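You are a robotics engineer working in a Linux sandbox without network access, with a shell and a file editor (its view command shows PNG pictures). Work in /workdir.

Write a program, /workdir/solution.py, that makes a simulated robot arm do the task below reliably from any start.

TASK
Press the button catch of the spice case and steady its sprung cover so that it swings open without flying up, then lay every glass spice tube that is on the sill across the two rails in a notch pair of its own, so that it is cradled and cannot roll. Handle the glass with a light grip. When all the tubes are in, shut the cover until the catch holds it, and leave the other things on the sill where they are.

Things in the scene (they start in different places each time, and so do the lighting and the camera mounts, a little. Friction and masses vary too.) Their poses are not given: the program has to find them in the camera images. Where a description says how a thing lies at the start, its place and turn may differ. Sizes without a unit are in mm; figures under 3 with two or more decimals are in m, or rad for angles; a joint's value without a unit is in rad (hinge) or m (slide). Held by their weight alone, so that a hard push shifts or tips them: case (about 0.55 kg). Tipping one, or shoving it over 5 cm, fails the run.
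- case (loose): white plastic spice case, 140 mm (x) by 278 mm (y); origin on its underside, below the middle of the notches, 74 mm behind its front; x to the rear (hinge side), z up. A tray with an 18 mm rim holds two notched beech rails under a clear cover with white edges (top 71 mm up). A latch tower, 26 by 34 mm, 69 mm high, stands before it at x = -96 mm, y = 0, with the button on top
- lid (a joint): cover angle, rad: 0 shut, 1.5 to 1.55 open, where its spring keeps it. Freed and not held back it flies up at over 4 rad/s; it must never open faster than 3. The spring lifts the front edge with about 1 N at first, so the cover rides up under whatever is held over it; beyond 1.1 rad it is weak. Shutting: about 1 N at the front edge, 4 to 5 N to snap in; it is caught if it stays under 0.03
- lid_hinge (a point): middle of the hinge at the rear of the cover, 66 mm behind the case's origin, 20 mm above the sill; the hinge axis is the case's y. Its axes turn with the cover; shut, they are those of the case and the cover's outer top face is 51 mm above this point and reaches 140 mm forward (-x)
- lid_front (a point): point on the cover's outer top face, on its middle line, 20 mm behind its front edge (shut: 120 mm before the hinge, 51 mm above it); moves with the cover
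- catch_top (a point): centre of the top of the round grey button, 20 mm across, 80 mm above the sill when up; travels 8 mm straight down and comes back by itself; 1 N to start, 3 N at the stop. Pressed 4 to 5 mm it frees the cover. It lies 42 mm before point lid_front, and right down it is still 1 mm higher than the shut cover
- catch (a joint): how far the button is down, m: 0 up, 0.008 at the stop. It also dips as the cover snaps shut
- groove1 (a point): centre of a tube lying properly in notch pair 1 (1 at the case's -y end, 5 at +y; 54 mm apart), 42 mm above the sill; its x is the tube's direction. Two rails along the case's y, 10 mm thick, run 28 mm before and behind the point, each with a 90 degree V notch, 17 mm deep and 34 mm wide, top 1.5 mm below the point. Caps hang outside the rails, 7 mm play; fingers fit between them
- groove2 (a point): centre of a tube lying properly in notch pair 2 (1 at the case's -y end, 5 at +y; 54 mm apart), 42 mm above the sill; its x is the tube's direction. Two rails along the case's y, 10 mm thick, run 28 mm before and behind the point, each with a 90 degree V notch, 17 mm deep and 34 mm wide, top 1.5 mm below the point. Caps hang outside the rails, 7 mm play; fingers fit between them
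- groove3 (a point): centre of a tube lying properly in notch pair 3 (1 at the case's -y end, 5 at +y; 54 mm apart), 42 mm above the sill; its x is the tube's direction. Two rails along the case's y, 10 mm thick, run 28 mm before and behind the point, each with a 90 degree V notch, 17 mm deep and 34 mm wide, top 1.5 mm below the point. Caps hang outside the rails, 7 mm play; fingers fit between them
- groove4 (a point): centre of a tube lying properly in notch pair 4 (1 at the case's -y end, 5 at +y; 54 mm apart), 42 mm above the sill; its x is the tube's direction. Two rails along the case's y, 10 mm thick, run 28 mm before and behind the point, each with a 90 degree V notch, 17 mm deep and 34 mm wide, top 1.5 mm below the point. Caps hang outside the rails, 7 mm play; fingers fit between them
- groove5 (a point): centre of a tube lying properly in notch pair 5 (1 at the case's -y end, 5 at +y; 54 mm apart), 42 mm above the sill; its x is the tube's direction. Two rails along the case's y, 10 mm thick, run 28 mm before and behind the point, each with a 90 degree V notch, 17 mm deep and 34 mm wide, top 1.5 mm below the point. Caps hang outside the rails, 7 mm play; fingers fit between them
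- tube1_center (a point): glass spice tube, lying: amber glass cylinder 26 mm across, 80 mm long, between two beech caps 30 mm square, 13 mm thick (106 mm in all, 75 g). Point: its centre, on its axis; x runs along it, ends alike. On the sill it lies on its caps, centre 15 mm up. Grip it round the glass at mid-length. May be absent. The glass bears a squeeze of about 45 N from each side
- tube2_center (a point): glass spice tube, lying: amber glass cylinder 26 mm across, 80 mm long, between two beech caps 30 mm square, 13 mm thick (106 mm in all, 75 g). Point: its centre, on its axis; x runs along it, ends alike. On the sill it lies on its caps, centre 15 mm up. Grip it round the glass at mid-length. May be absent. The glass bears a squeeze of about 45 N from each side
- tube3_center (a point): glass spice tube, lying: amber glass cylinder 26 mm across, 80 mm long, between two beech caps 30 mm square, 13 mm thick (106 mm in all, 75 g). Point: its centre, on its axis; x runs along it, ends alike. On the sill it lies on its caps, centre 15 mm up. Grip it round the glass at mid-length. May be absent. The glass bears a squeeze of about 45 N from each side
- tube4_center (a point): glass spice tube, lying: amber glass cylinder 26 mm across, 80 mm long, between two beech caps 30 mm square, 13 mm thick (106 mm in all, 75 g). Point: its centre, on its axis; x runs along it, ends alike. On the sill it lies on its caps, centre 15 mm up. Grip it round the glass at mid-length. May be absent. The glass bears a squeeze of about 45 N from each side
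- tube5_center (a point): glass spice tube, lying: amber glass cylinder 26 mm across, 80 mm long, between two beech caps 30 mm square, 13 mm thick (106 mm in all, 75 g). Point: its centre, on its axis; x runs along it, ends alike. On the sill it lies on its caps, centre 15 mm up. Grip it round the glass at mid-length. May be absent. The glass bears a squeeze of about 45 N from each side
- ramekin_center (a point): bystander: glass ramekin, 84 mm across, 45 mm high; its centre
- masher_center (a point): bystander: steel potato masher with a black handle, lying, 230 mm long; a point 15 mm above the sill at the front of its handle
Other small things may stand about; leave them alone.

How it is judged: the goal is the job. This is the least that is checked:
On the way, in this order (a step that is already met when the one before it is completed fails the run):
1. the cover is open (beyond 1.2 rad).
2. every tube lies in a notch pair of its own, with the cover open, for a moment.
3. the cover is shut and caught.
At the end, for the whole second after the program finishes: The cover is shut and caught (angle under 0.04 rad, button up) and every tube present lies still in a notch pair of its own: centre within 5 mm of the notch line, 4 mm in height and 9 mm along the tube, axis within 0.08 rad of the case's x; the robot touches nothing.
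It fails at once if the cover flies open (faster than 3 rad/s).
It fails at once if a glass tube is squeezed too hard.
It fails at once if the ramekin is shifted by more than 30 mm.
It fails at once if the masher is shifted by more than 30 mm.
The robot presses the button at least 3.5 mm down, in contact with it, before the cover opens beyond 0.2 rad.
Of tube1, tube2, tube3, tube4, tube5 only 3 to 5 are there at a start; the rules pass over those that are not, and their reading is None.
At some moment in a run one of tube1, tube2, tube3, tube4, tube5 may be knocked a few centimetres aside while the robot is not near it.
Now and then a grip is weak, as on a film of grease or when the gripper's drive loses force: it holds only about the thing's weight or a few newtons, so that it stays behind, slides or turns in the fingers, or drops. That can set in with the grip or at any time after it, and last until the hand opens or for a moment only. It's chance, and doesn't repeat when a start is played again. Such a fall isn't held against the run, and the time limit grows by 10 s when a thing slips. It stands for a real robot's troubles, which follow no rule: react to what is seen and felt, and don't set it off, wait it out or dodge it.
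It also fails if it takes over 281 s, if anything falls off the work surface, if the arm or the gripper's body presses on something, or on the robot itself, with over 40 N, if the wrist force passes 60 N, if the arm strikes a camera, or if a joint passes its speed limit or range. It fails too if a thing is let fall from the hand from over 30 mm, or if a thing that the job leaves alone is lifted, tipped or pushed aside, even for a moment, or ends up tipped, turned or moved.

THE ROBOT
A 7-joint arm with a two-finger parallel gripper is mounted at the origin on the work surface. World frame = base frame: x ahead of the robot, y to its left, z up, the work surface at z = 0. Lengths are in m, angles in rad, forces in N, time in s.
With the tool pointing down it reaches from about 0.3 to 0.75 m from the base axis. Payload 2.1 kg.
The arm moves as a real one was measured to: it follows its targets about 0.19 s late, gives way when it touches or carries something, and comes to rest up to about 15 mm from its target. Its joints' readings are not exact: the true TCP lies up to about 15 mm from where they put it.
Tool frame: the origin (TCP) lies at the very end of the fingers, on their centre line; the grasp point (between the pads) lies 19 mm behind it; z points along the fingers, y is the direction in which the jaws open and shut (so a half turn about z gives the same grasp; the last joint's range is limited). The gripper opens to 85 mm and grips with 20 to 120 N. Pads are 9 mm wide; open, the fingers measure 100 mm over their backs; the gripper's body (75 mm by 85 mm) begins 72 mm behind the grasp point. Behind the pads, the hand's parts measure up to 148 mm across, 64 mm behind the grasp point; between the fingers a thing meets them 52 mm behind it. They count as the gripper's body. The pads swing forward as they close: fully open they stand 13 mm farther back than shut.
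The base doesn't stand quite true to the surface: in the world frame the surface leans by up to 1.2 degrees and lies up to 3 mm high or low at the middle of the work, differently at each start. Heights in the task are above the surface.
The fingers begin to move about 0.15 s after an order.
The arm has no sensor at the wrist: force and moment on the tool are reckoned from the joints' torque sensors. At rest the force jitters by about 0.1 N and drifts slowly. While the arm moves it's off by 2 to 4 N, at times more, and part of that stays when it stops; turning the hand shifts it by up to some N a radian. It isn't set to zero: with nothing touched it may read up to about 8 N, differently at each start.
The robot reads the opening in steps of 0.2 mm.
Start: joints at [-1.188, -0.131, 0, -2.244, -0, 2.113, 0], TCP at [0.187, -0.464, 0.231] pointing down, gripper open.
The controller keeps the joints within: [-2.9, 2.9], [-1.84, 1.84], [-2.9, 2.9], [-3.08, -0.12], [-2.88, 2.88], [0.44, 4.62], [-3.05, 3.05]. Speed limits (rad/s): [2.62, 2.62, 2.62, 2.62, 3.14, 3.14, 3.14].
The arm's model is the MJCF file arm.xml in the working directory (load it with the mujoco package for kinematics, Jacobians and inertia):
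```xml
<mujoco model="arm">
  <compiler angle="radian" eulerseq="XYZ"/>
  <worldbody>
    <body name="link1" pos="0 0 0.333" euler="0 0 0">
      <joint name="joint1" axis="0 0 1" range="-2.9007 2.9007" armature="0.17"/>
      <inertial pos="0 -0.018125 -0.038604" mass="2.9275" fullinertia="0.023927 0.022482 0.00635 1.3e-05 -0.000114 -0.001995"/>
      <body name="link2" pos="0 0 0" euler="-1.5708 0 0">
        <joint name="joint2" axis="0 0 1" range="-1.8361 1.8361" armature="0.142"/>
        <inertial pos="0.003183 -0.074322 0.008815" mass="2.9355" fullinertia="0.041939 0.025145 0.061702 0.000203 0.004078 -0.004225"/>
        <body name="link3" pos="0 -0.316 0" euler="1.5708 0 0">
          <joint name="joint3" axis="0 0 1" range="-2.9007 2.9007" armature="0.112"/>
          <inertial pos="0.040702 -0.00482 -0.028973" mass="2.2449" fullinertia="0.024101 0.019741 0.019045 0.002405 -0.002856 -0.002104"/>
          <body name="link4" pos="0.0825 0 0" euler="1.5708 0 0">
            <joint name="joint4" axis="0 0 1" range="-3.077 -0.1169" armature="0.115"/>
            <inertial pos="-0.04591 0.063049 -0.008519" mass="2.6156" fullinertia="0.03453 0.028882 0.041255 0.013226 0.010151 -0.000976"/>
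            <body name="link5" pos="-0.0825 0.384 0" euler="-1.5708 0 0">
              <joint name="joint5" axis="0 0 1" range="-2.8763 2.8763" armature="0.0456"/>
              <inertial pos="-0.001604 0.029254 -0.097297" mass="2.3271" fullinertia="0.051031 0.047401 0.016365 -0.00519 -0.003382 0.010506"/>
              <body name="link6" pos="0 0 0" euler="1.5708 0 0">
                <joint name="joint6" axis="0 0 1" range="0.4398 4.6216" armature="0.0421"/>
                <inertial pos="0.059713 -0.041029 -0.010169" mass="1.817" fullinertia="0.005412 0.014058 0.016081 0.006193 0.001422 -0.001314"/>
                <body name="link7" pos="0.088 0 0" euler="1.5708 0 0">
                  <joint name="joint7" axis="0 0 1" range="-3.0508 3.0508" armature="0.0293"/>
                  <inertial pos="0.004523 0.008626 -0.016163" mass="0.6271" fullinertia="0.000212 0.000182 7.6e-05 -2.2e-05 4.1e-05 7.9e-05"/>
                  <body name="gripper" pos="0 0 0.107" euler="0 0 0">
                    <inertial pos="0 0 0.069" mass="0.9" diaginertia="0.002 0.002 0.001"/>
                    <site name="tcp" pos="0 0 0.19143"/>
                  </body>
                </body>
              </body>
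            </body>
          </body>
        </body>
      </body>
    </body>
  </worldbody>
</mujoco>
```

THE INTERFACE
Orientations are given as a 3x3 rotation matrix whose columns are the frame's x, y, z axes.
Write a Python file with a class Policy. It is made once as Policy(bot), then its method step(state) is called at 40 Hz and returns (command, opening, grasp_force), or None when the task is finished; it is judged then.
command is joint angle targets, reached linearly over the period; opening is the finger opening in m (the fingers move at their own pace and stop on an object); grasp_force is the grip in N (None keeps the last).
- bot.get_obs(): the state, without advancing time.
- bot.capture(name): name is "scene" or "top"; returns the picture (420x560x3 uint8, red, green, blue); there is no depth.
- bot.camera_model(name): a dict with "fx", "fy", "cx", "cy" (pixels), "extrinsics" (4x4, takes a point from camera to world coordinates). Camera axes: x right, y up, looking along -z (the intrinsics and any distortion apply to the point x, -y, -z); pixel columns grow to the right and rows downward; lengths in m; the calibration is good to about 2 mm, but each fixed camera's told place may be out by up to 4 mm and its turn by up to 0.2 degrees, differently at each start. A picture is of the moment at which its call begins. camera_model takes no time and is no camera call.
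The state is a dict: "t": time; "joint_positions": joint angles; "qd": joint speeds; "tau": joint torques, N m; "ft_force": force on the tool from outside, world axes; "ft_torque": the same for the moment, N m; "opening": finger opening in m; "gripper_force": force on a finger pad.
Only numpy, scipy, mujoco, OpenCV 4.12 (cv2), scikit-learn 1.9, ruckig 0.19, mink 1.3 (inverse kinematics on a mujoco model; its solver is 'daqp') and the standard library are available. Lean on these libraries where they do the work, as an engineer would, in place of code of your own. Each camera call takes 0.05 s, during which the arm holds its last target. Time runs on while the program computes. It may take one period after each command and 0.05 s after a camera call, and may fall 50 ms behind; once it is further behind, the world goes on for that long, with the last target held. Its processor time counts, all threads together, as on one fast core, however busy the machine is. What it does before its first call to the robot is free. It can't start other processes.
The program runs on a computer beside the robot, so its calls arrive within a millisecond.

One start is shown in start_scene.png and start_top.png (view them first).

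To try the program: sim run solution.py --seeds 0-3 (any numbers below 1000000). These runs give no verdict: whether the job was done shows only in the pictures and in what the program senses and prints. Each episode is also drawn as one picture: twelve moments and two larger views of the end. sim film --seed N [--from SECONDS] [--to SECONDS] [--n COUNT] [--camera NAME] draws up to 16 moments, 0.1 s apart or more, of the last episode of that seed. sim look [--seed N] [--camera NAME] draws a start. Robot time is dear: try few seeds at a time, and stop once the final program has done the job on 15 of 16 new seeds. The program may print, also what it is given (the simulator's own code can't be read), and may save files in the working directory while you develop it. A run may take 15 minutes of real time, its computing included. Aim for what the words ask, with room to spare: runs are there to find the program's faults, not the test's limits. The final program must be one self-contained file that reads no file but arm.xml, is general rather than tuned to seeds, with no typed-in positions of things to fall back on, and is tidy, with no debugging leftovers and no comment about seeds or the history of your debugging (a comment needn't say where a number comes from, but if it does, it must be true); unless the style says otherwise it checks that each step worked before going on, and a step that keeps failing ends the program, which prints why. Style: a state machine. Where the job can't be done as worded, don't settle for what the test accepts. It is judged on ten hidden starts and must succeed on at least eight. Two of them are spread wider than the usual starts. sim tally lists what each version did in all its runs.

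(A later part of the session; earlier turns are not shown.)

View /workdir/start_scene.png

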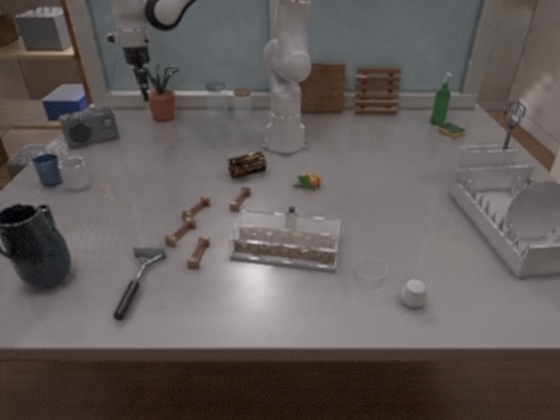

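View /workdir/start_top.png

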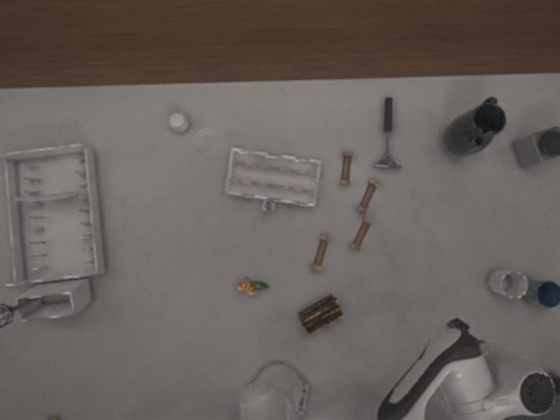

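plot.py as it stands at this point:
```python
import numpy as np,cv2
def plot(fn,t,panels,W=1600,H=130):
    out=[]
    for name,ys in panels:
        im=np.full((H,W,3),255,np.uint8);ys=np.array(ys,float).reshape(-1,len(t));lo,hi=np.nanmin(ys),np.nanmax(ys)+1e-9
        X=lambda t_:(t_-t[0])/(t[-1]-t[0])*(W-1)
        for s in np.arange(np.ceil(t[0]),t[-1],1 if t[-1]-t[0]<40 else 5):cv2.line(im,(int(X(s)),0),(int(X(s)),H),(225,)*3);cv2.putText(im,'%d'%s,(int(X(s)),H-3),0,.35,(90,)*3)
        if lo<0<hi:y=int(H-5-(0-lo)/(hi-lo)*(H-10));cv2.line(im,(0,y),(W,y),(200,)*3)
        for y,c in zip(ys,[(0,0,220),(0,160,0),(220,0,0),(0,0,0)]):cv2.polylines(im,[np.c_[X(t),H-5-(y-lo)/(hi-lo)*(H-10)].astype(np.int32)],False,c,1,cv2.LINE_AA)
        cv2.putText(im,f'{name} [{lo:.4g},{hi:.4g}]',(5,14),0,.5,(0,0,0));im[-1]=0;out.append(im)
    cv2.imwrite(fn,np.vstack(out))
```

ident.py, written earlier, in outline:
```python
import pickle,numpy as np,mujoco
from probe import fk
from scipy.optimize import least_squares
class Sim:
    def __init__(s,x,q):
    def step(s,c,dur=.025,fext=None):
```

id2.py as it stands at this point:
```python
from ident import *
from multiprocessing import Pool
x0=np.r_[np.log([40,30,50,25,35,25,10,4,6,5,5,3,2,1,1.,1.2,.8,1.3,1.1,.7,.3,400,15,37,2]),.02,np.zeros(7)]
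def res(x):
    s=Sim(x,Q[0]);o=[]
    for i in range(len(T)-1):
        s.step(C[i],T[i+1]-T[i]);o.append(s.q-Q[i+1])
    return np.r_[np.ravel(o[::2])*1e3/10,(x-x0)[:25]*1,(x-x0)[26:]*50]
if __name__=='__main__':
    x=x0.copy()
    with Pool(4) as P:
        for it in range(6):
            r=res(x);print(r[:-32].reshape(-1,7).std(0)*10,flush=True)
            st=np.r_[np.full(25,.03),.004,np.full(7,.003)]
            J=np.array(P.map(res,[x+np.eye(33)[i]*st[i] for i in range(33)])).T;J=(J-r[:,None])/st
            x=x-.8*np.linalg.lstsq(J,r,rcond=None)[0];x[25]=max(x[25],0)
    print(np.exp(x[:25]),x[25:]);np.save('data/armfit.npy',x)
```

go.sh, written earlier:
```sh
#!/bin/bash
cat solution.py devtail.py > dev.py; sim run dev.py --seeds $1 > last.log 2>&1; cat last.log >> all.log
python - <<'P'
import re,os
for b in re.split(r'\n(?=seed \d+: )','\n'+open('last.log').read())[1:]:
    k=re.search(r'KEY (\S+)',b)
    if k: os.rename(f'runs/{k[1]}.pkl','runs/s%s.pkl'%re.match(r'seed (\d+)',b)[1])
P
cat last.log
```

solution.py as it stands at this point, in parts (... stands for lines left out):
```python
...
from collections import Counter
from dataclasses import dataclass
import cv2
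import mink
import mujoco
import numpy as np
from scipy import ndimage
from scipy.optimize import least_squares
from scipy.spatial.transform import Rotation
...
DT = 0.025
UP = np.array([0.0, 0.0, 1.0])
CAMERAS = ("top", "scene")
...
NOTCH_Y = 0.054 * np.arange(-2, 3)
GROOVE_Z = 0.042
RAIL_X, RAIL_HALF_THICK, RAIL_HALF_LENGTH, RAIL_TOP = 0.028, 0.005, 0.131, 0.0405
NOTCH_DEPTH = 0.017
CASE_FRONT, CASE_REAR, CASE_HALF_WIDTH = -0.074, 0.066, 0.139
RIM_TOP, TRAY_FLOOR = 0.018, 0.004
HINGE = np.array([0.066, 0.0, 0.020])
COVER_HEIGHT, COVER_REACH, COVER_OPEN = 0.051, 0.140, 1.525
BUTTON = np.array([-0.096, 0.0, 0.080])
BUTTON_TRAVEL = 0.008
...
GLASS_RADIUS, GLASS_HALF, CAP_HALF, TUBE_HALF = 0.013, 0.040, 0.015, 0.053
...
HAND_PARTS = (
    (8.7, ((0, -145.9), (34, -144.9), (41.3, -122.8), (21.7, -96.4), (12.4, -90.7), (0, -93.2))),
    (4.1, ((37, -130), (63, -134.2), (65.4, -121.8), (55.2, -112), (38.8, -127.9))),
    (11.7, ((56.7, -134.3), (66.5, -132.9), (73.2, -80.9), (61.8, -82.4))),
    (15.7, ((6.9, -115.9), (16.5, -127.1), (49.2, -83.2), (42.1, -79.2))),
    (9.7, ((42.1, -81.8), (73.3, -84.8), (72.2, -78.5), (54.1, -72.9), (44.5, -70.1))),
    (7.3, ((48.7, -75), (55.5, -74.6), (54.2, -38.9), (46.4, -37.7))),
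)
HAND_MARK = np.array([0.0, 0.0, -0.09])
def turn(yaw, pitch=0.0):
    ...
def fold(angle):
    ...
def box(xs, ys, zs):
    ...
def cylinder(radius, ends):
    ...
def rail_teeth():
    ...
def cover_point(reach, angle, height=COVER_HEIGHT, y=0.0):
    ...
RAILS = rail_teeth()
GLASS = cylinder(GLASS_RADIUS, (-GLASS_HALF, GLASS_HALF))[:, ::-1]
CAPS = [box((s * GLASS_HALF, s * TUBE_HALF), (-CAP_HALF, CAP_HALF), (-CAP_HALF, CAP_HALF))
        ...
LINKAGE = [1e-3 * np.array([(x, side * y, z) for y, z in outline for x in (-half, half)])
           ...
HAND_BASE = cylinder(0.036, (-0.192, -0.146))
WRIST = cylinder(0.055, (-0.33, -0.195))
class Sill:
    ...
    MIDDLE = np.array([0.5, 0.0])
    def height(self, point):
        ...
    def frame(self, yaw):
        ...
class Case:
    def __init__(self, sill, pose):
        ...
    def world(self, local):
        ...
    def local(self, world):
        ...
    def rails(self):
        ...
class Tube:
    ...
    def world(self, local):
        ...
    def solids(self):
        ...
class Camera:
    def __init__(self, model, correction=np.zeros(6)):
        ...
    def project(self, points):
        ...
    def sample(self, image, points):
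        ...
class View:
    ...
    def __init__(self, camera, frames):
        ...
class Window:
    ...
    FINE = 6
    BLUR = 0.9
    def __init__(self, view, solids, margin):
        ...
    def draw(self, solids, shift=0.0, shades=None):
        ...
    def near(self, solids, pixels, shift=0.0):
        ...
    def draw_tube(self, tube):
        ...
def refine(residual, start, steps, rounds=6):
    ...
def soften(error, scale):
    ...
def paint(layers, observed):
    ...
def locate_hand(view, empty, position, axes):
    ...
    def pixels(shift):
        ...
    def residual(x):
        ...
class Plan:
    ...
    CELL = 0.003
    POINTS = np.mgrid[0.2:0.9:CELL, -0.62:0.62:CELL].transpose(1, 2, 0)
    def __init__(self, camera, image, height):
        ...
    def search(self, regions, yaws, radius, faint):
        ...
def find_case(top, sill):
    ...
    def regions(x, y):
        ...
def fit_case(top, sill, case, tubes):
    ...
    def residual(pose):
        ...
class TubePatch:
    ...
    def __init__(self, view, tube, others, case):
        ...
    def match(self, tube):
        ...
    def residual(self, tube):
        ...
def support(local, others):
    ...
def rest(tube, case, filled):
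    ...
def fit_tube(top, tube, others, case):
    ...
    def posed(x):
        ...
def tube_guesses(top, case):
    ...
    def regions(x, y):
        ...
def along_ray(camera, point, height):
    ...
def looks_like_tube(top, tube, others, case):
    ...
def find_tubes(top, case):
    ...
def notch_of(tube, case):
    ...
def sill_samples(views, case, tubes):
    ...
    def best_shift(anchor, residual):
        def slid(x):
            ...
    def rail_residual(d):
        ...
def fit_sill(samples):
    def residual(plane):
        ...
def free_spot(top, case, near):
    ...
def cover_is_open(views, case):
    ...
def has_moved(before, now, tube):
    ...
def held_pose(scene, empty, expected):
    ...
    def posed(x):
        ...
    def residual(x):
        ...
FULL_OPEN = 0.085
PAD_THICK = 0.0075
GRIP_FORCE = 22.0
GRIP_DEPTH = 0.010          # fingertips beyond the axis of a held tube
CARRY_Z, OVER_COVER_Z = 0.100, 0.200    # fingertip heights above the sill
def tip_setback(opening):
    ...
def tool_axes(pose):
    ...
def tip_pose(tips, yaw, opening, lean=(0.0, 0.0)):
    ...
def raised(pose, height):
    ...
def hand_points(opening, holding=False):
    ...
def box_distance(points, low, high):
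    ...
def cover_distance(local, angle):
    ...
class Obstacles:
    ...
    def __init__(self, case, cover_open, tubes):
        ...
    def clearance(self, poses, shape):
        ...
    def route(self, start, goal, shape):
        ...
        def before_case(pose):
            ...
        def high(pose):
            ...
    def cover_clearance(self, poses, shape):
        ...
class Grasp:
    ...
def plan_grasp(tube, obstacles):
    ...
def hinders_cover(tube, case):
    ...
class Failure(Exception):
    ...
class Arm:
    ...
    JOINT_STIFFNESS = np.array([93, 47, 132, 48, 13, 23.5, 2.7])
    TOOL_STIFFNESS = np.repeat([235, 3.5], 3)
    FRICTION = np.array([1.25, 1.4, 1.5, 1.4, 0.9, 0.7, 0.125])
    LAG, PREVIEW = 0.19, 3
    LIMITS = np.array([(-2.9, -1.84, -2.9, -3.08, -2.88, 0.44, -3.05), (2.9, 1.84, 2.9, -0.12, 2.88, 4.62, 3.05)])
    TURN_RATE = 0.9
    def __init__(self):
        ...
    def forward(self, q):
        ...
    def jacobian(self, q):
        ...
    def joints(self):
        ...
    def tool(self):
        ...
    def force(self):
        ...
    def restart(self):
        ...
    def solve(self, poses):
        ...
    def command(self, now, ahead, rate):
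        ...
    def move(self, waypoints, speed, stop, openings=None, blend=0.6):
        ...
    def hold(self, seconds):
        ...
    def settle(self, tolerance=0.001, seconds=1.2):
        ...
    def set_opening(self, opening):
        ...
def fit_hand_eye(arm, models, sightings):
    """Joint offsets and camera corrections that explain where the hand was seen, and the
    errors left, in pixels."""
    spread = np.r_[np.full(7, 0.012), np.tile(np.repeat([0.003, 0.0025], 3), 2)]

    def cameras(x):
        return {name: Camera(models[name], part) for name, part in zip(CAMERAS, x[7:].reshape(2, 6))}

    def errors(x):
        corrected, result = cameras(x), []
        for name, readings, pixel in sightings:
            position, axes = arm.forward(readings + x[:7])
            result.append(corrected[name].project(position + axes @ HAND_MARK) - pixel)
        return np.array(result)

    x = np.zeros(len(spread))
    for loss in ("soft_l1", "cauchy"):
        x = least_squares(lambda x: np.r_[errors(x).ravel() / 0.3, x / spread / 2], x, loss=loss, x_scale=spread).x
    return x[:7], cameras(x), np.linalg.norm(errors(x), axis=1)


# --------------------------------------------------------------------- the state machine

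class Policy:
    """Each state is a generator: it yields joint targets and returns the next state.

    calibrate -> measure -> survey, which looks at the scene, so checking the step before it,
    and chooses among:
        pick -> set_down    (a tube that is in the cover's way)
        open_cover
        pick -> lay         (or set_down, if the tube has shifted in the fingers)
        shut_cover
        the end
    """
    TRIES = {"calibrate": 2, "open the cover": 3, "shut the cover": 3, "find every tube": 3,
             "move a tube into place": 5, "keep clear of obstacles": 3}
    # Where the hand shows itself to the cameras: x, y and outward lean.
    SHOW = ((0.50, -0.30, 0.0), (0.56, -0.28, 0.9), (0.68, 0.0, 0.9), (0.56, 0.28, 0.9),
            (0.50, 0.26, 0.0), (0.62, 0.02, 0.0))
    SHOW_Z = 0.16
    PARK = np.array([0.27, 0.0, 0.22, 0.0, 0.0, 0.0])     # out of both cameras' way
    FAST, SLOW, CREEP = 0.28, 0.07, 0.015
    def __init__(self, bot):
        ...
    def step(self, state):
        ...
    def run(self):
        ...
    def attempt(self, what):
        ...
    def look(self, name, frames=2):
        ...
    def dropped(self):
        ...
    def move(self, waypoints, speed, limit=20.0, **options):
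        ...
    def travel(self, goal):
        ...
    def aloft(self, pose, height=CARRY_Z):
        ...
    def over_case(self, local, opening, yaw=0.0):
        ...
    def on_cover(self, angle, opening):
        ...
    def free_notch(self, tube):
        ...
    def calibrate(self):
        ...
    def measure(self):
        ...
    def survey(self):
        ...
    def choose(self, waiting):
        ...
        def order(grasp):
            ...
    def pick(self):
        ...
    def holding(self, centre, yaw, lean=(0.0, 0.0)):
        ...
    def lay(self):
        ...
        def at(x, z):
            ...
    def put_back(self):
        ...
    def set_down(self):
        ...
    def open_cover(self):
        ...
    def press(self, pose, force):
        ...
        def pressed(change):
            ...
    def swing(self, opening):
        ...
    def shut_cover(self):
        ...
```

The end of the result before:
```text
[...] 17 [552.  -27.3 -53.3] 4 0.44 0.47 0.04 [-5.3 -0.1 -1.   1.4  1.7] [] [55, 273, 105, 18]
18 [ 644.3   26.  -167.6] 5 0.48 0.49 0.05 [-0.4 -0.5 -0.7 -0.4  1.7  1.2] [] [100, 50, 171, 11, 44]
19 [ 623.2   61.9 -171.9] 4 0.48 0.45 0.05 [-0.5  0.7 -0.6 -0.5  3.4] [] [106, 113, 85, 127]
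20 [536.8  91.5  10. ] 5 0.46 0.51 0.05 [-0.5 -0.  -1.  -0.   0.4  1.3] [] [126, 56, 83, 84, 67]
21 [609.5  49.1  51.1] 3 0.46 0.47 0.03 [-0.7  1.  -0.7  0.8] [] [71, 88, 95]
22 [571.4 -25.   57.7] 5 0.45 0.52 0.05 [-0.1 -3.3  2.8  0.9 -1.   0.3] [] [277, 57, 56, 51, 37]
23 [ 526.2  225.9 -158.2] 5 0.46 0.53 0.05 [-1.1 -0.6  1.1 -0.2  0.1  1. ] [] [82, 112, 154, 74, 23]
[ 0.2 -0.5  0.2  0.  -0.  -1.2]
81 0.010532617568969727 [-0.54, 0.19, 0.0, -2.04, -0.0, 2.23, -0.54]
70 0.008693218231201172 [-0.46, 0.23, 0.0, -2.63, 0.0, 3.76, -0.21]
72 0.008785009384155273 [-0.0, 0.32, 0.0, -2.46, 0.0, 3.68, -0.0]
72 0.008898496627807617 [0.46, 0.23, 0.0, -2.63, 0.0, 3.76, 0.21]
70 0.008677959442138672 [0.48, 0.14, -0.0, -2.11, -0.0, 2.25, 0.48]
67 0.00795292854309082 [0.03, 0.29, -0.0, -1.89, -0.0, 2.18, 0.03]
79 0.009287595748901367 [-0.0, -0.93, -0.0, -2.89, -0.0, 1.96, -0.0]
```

```bash
cd /workdir; sed -i 's/PARK = np.array(\[0.27, 0.0, 0.22/PARK = np.array([0.27, 0.0, 0.25/' solution.py; ./go.sh 3
```

```text
seed 3: ran (148.31 s, 6.08 s of it while the program computed)
  peaks (forces smoothed over 0.04 s; joint_speed as a share of its limit): {'wrist_N': 14.33, 'joint_speed': 0.74}
  printed:
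         fit_hand_eye (array([ 2. ,  4.3, -0.4, -7.1, 16.3,  4.3, -0. ]), array([0.08, 0.01, 0.1 , 0.04, 0.14, 0.04, 0.06, 0.04, 0.09]))
    0.0 calibrate->measure 
         sill_samples (array([-3.6,  0.2, -4.1,  3.3, -2. ,  0.1]), array([-0.2,  0.3, -0.4,  0.1,  0.4, -0.2]), array([-0.0009,  0.0178,  0.0064]))
    14.3 measure->survey 
    16.4 survey->open_cover open=False case=[0.5589 0.0177 0.0327] (-68 -417 15 -0.43) (-149 -220 15 0.54) (62 314 15 -1.11) (80 -304 15 0.01) (-66 -253 15 0.65)
         press [-1.   0.  -0.2] None
    16.4 open_cover->survey 
    30.6 survey->pick open=True case=[0.5607 0.0171 0.0333] (-70 -416 15 -0.43) (78 -304 15 0.01) (-151 -219 15 0.54) (60 314 15 -1.11) (-68 -252 15 0.65)
    33.6 pick->lay clr 25 op 0.046/0.0242 lean [0. 0.]
         held_pose [0.0039 0.1797]
    42.5 lay->survey 
    50.1 survey->pick open=True case=[0.5609 0.0164 0.0343] (-71 -415 15 -0.43) (60 315 15 -1.11) (-68 -251 15 0.64) (67 -267 15 0.00) N0[-1.9 1.0 0.00]
    52.3 pick->lay clr 54 op 0.046/0.0242 lean [0. 0.]
         held_pose [-0.0007  0.1385]
    62.0 lay->survey 
    70.3 survey->pick open=True case=[0.561  0.0165 0.0353] (-71 -415 15 -0.43) (60 315 15 -1.11) (67 -267 15 0.00) N1[-0.4 0.8 -0.00] N0[-1.8 0.9 -0.00]
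    72.4 pick->lay clr 59 op 0.046/0.0242 lean [0. 0.]
         held_pose [0.0019 0.065 ]
    81.2 lay->survey 
    90.6 survey->pick open=True case=[0.561  0.0165 0.0351] (-71 -415 15 -0.43) (60 315 15 -1.11) N1[-0.5 1.0 0.00] N0[-2.0 1.0 -0.00] N2[0.6 0.8 0.02]
    92.7 pick->lay clr 130 op 0.046/0.0242 lean [0. 0.]
         held_pose [-0.0014  0.1042]
    102.9 lay->survey 
    111.7 survey->pick open=True case=[0.561  0.0171 0.0357] (-71 -416 15 -0.43) N1[-0.5 0.4 -0.00] N0[-2.0 0.5 -0.00] N2[0.5 0.3 0.02] N4[-1.7 0.4 -0.01]
    113.9 pick->lay clr 232 op 0.046/0.0242 lean [0. 0.]
         held_pose [-0.0002  0.137 ]
    123.8 lay->survey 
    133.3 survey->shut_cover open=True case=[0.5612 0.0171 0.0338] N1[-0.6 0.4 0.00] N0[-2.2 0.4 0.00] N2[0.1 0.3 0.02] N3[-0.4 0.2 0.01] N4[-2.0 0.2 -0.01]
         press [ 0.8 -0.4 -1.1] None
    Stopped in state shut_cover: the hand met something while steadying the cover.
    KEY 1.38650
seed 3 drawn, picture: /workdir/pics/film_30_3.png
1 run
```

View /workdir/pics/film_30_3.png

```bash
cd /workdir; cat > pl.py <<'E'
import sys,pickle;from plot import *
L=pickle.load(open(f'runs/s{sys.argv[1]}.pkl','rb'))[0];a,b=map(float,sys.argv[2:4]);L=L[(L[:,0]>a)&(L[:,0]<b)]
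plot('pics/p.png',L[:,0],[('x',L[:,1]),('y',L[:,2]),('z',L[:,3]),('F',L[:,4:7].T),('open',L[:,[7,9]].T),('grip',L[:,8])],H=160)
E
python pl.py 3 16 52; sim film --seed 3 --from 20.5 --to 30 --n 16; sim tally
```

View /workdir/pics/p.png

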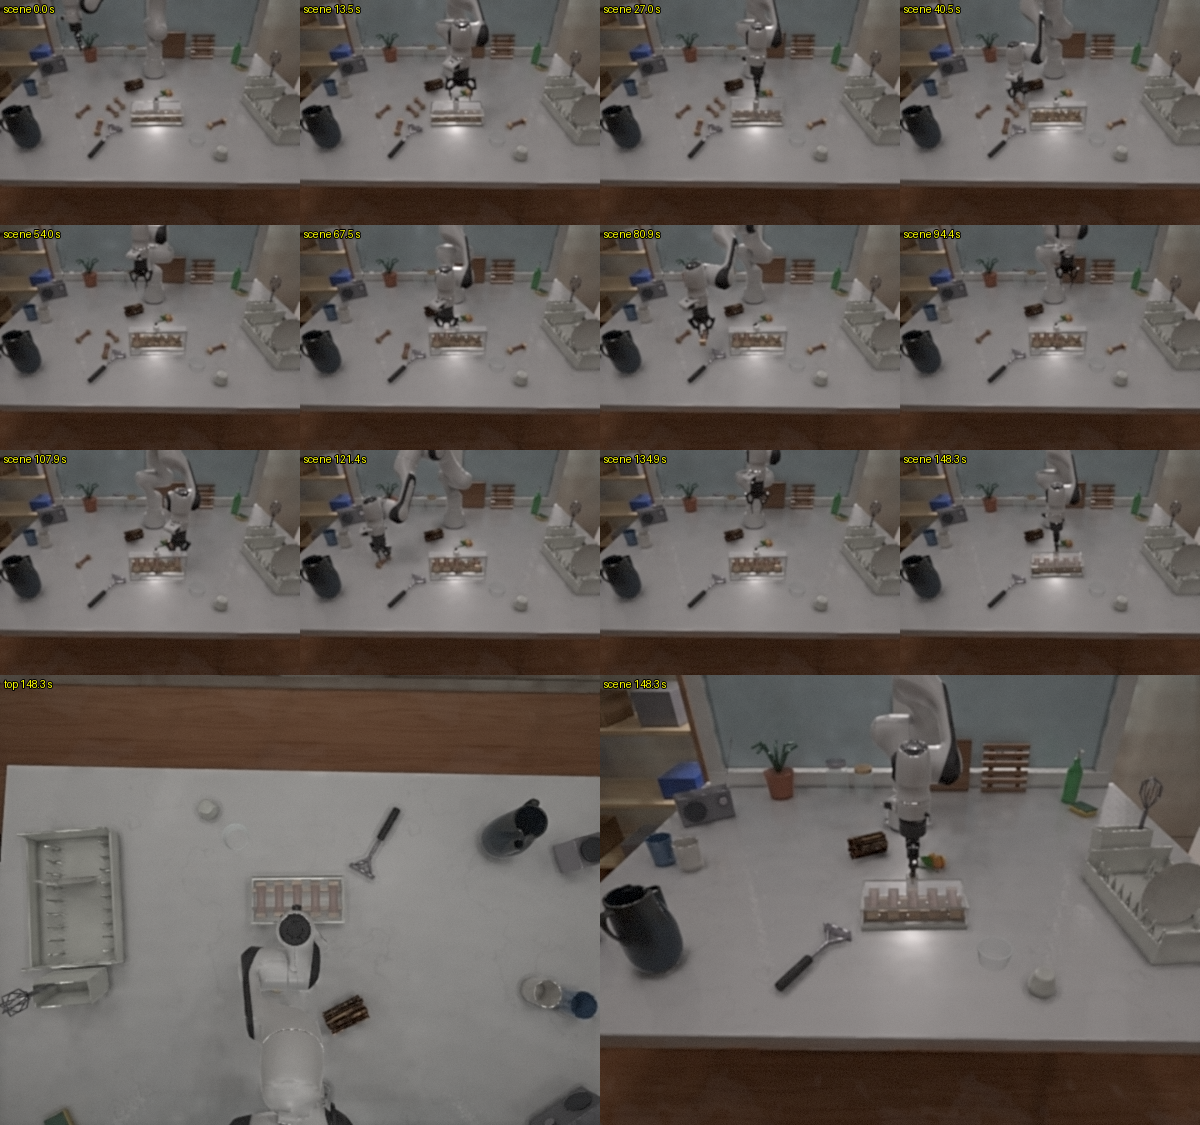

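```text
picture: /workdir/pics/part_0_3.png
version 1, cap.py: 2 runs, on seeds 0-1; peak wrist force 0 N, highest fall 0 mm, largest shift of a thing to be left alone 0 mm
version 2, cap.py: 24 runs, on seeds 0-23; peak wrist force 0 N, highest fall 0 mm, largest shift of a thing to be left alone 0 mm
version 3, probe.py: 1 runs, on seeds 3; peak wrist force 1 N, highest fall 0 mm, largest shift of a thing to be left alone 0 mm
version 4, probe2.py: 2 runs, on seeds 1,6; peak wrist force 9 N, highest fall 0 mm, largest shift of a thing to be left alone 0 mm
version 5, dev.py: 1 runs, on seeds 3; peak wrist force 14 N, highest fall 0 mm, largest shift of a thing to be left alone 22 mm
The program as it stands hasn't run.
```

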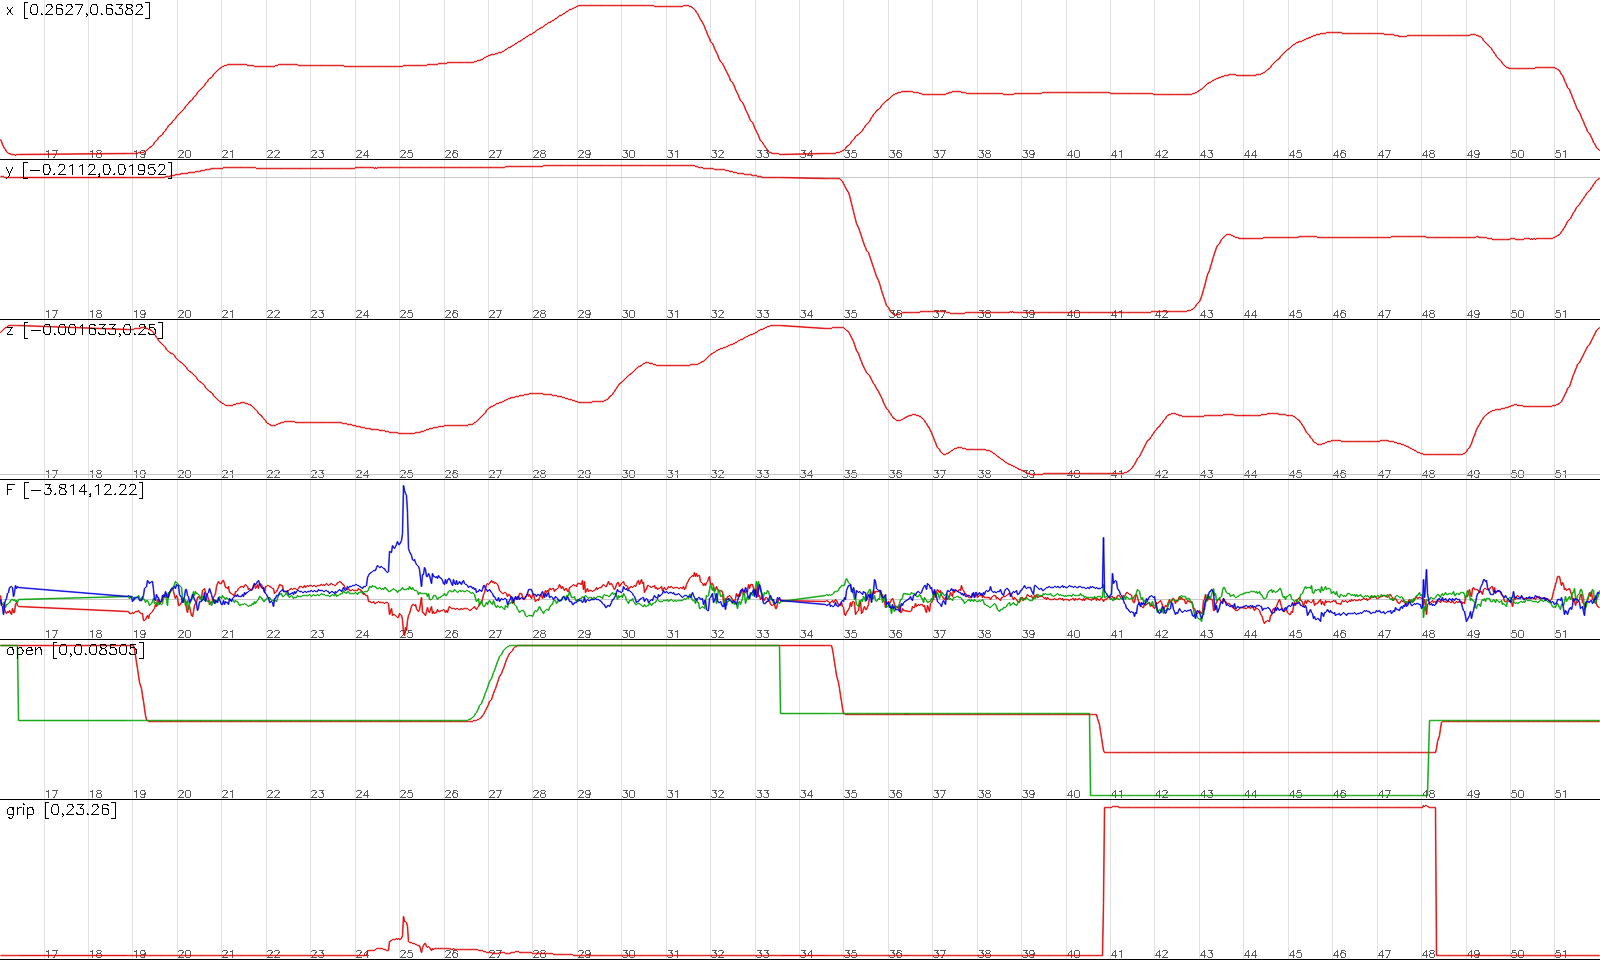

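```bash
cd /workdir; python pl.py 3 136 150; cat > sh.py <<'E'
import sys,pickle,numpy as np,cv2
L,S,M=pickle.load(open(f'runs/s{sys.argv[1]}.pkl','rb'));n=sys.argv[2];x0,y0,x1,y1=map(int,sys.argv[3:7]);st=sys.argv[7].split(',') if len(sys.argv)>7 else ['survey']
r=[];z=500/(x1-x0)
for s in S:
    if s['name']==n and s['state'] in st:
        im=cv2.resize(cv2.convertScaleAbs(np.mean(s['fr'],0)[y0:y1,x0:x1,::-1],alpha=1.4),None,fx=z,fy=z,interpolation=cv2.INTER_CUBIC);cv2.putText(im,'%.1f'%s['t'],(3,16),0,.6,(0,0,255));r.append(im)
r+=[r[0]*0]*(-len(r)%4);cv2.imwrite('pics/q.png',np.vstack([np.hstack(r[i:i+4]) for i in range(0,len(r),4)]))
E
python sh.py 3 top 220 90 420 260
```

View /workdir/pics/p.png

View /workdir/pics/q.png

View /workdir/pics/part_0_3.png

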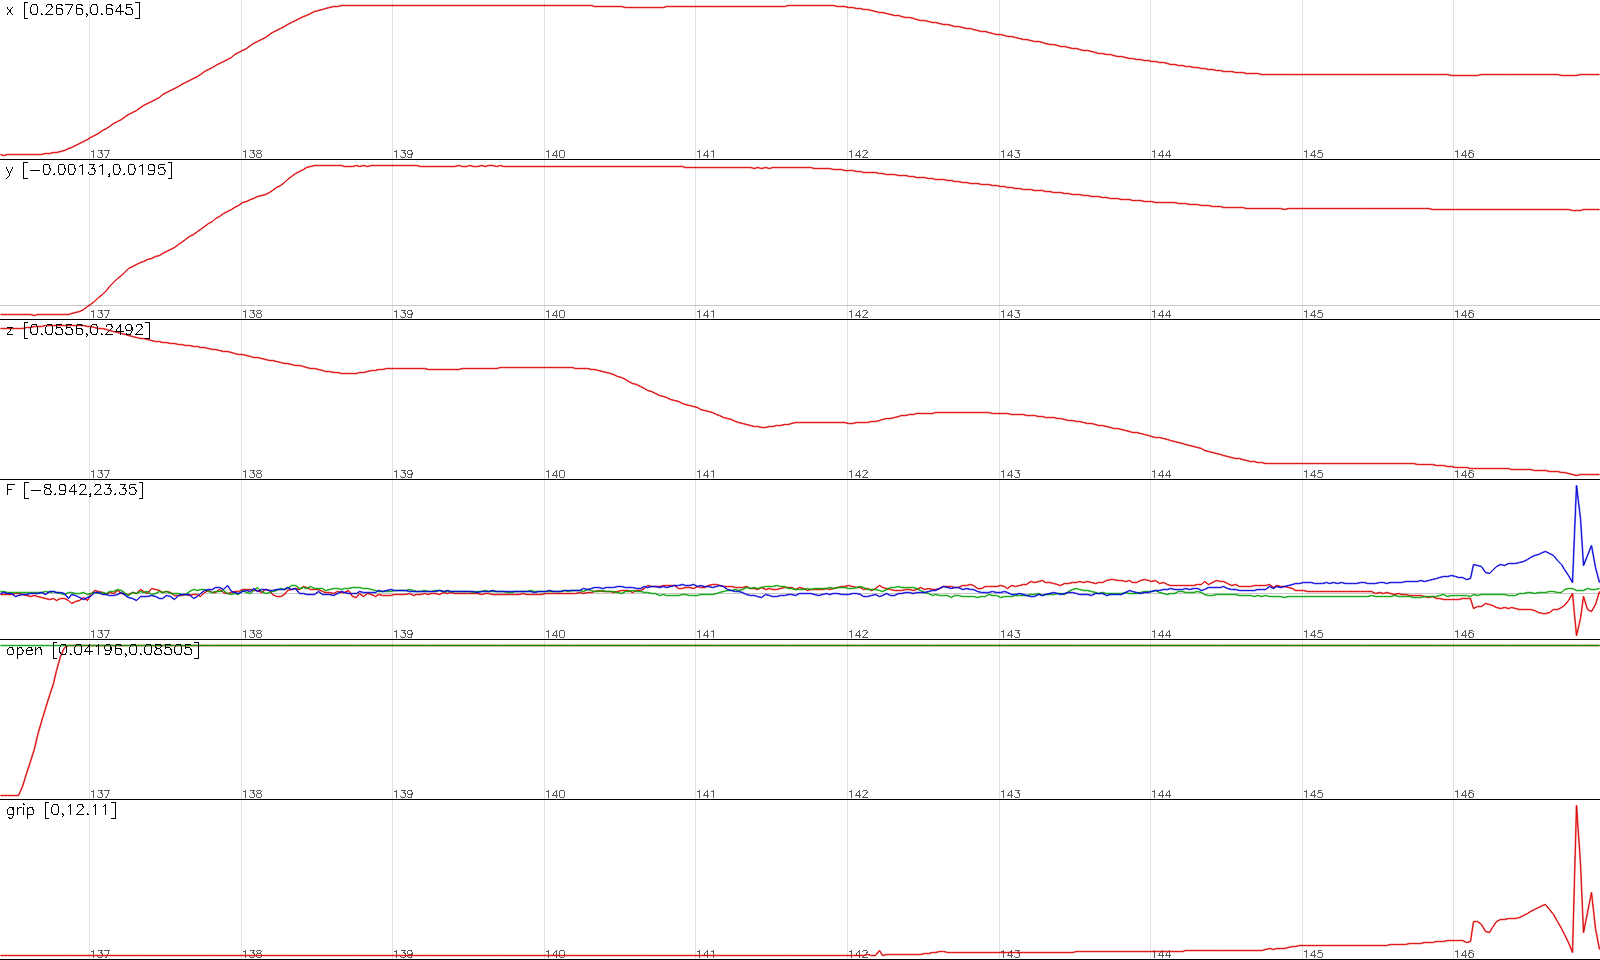

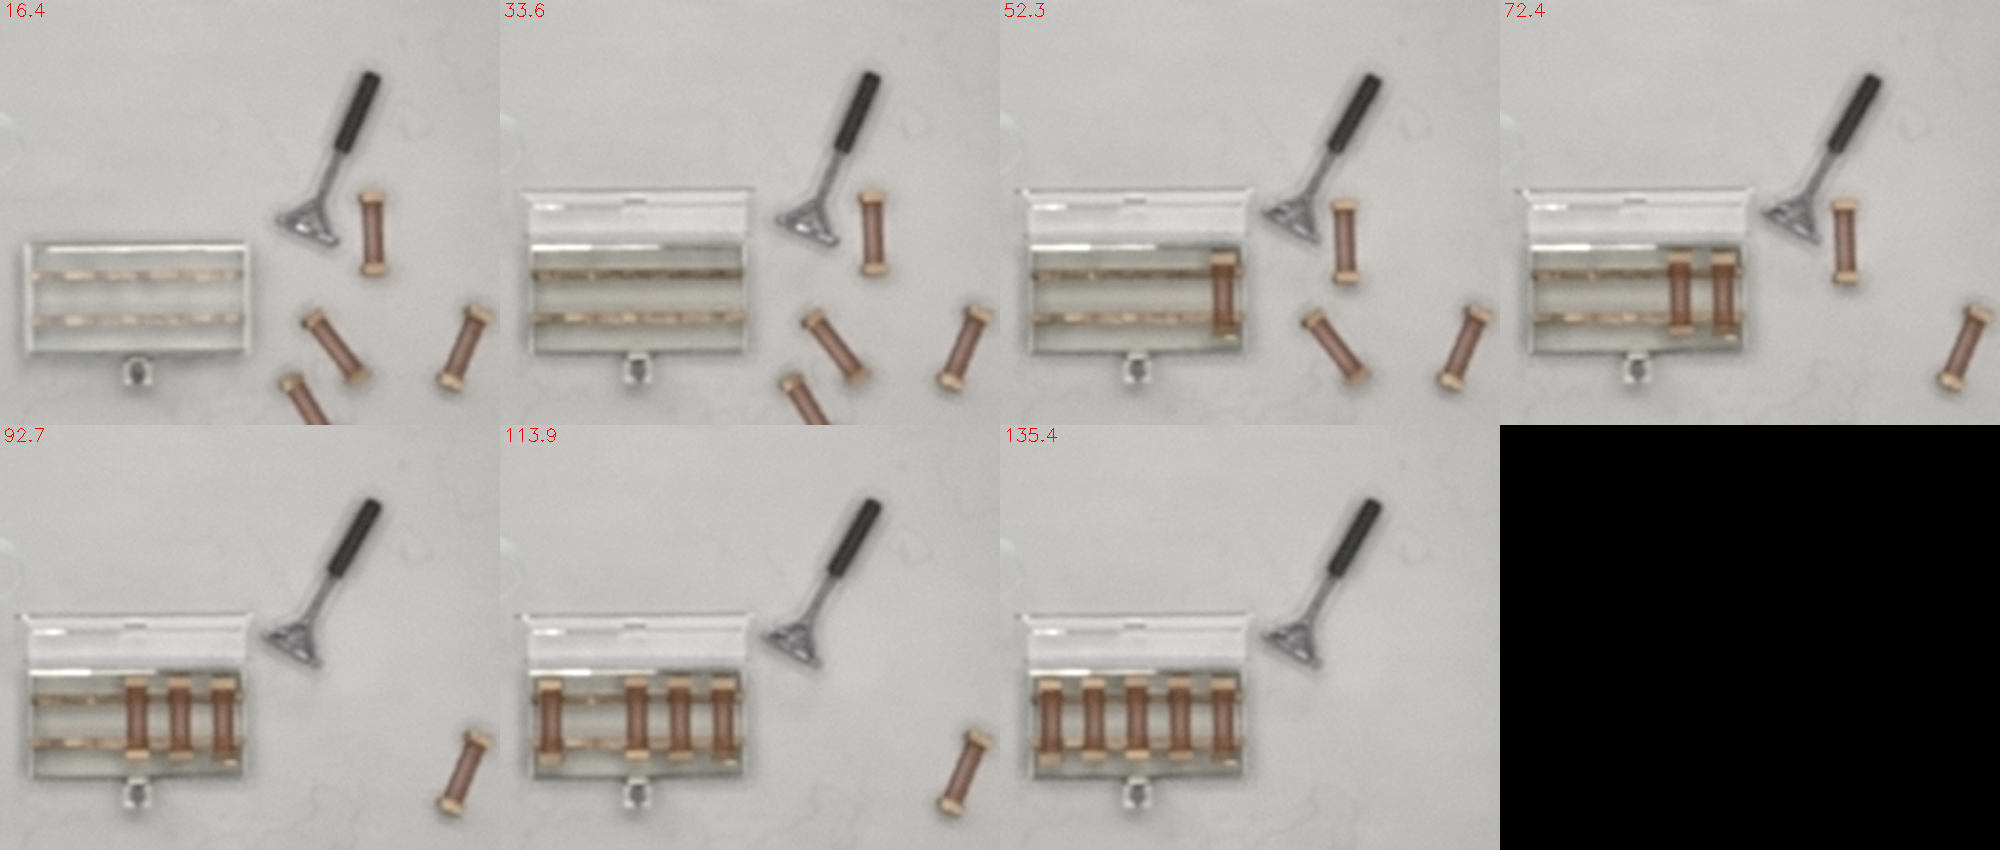

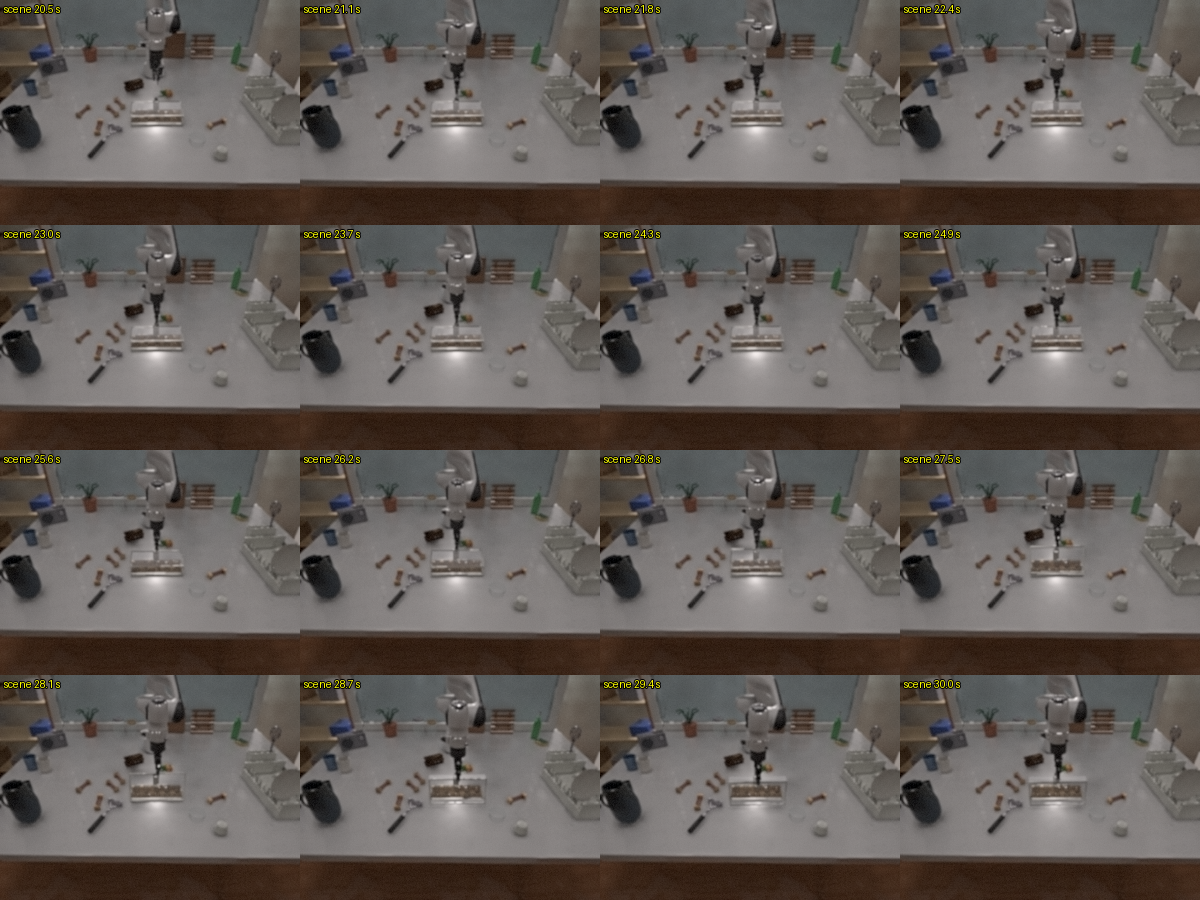

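```bash
cd /workdir; cat > tune2.py <<'E'
from ident import Sim,np,mujoco
from id2 import x0
import solution as S
from multiprocessing import Pool
xf=np.load('data/armfit.npy');x1=x0.copy();x1[25]=.06;x4=np.load("data/armfit2.npy");x4[[4,11,18]]=np.log([50,4,2.])
def test(a):
    x,(lag,ka,pv,bl)=a
    class A(S.Arm):
        LAG=lag;PREVIEW=pv;prev=np.zeros(7)
        def command(s,now,ahead,rate):
            c=super().command(now,ahead,rate);acc=(rate-s.prev)/.025;s.prev=rate;J=s.jacobian(s.joints());K=J.T*s.TOOL_STIFFNESS@J+np.diag(s.JOINT_STIFFNESS)
            mujoco.mj_forward(s.model,s.data);f=np.zeros(7);mujoco.mj_mulM(s.model,s.data,f,acc);return c+ka*np.linalg.solve(K,f)
    arm=A();sim=Sim(x,np.array([0,-.8,0,-2.8,0,2.,0]));st=lambda:dict(joint_positions=sim.q,qd=sim.v,ft_force=np.zeros(3));arm.state=st();arm.restart();out=[]
    def run(g,goal):
        far=0;d=goal[:3]-arm.pose[:3];d/=np.linalg.norm(d)+1e-9;n=0
        for c in g: sim.step(c);arm.state=st();far=max(far,(arm.tool()[0]-goal[:3])@d);n+=1
        return far,n
    for p,v,b in[([.45,-.25,.1,0,0,.5],.28,.6),([.45,-.25,.045,0,0,.5],.14,.4),([.45,-.25,.005,0,0,.5],.04,.4),([.45,-.25,.1,0,0,.5],.1,.5),([.5,.1,.1,0,0,0],.28,.6),([.6,.1,.055,0,0,0],.1,.5),([.6,.1,.03,0,0,0],.03,.3),([.27,0,.25,0,0,0],.28,.6),([.62,.3,.1,0,0,-1],.28,.6),([.62,.3,.04,0,0,-1],.14,.4)]:
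        p=np.array(p);f,_=run(arm.move([p],v,lambda f:False,blend=b*bl),p);e=np.linalg.norm(arm.tool()[0]-p[:3]);_,n=run(arm.settle(),p);out.append((f*1e3,e*1e3,n/40))
    return np.array(out)
if __name__=='__main__':
    np.set_printoptions(precision=1,suppress=True)
    with Pool(4) as P:
        for g in[(.19,0,3,1),(.19,0,3,1.5),(.19,.5,3,1),(.19,.5,3,1.5),(.19,.8,3,1.5),(.16,.5,3,1.5),(.16,.8,3,1.5),(.19,.5,4,1.5),(.19,.5,5,1.5),(.21,.6,4,1.5),(.19,0,6,1.5)]:
            r=P.map(test,[(x,g) for x in(xf,x1,x4)]);print(g,*[o.mean(0) for o in r],r[2][:,0],flush=True)
E
OMP_NUM_THREADS=1 OPENBLAS_NUM_THREADS=1 python tune2.py; python sh.py 3 scene 220 130 360 270 lay,shut_cover,measure
```

View /workdir/pics/q.png

```text
(0.19, 0, 3, 1) [7.3 4.6 0.8] [4.7 4.1 0.8] [5.7 4.7 1. ] [7.9 6.5 2.9 5.9 7.3 3.7 1.8 5.6 6.7 8.7]
(0.19, 0, 3, 1.5) [4.7 2.8 0.6] [2.8 2.2 0.7] [3.1 3.  0.7] [4.6 3.6 2.  3.2 0.4 3.3 1.3 2.3 4.3 6.1]
(0.19, 0.5, 3, 1) [4.1 3.2 0.6] [1.9 2.8 0.6] [2.3 3.1 0.8] [4.7 0.8 1.6 2.6 2.4 3.  0.4 1.5 3.2 3.1]
(0.19, 0.5, 3, 1.5) [2.5 2.5 0.5] [1.1 1.7 0.4] [1.6 2.4 0.7] [4.  0.  1.2 1.3 0.4 3.3 0.2 1.3 3.  1.2]
(0.19, 0.8, 3, 1.5) [1.1 2.2 0.5] [0.4 1.6 0.6] [1.2 2.3 0.7] [3.7 0.  0.5 0.3 0.9 2.8 0.  1.2 2.5 0. ]
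(0.16, 0.5, 3, 1.5) [3.4 2.7 0.8] [1.9 2.3 0.6] [2.4 3.2 0.9] [4.8 0.  1.7 2.5 3.2 3.1 0.4 1.9 4.5 2.4]
(0.16, 0.8, 3, 1.5) [2.3 2.8 0.7] [1.1 2.1 0.6] [2.  3.  0.9] [4.5 0.  1.1 1.5 3.1 2.7 0.  1.7 4.  1.6]
(0.19, 0.5, 4, 1.5) [1.9 2.4 0.5] [0.7 1.6 0.5] [1.5 2.5 0.6] [4.  0.  0.9 0.8 0.9 3.1 0.  1.5 3.  0.7]
(0.19, 0.5, 5, 1.5) [1.7 2.3 0.6] [0.6 1.5 0.5] [1.6 2.6 0.7] [3.9 0.3 0.9 0.9 1.1 2.9 0.  1.7 3.1 1.5]
(0.21, 0.6, 4, 1.5) [0.6 2.  0.4] [0.3 1.9 0.6] [0.9 2.1 0.6] [3.1 0.  0.3 0.  0.  2.7 0.  0.7 2.4 0. ]
(0.19, 0, 6, 1.5) [3.1 2.5 0.6] [1.6 1.7 0.6] [2.1 2.4 0.6] [3.9 1.2 1.5 1.8 0.5 3.1 0.  2.  3.3 3.6]
```

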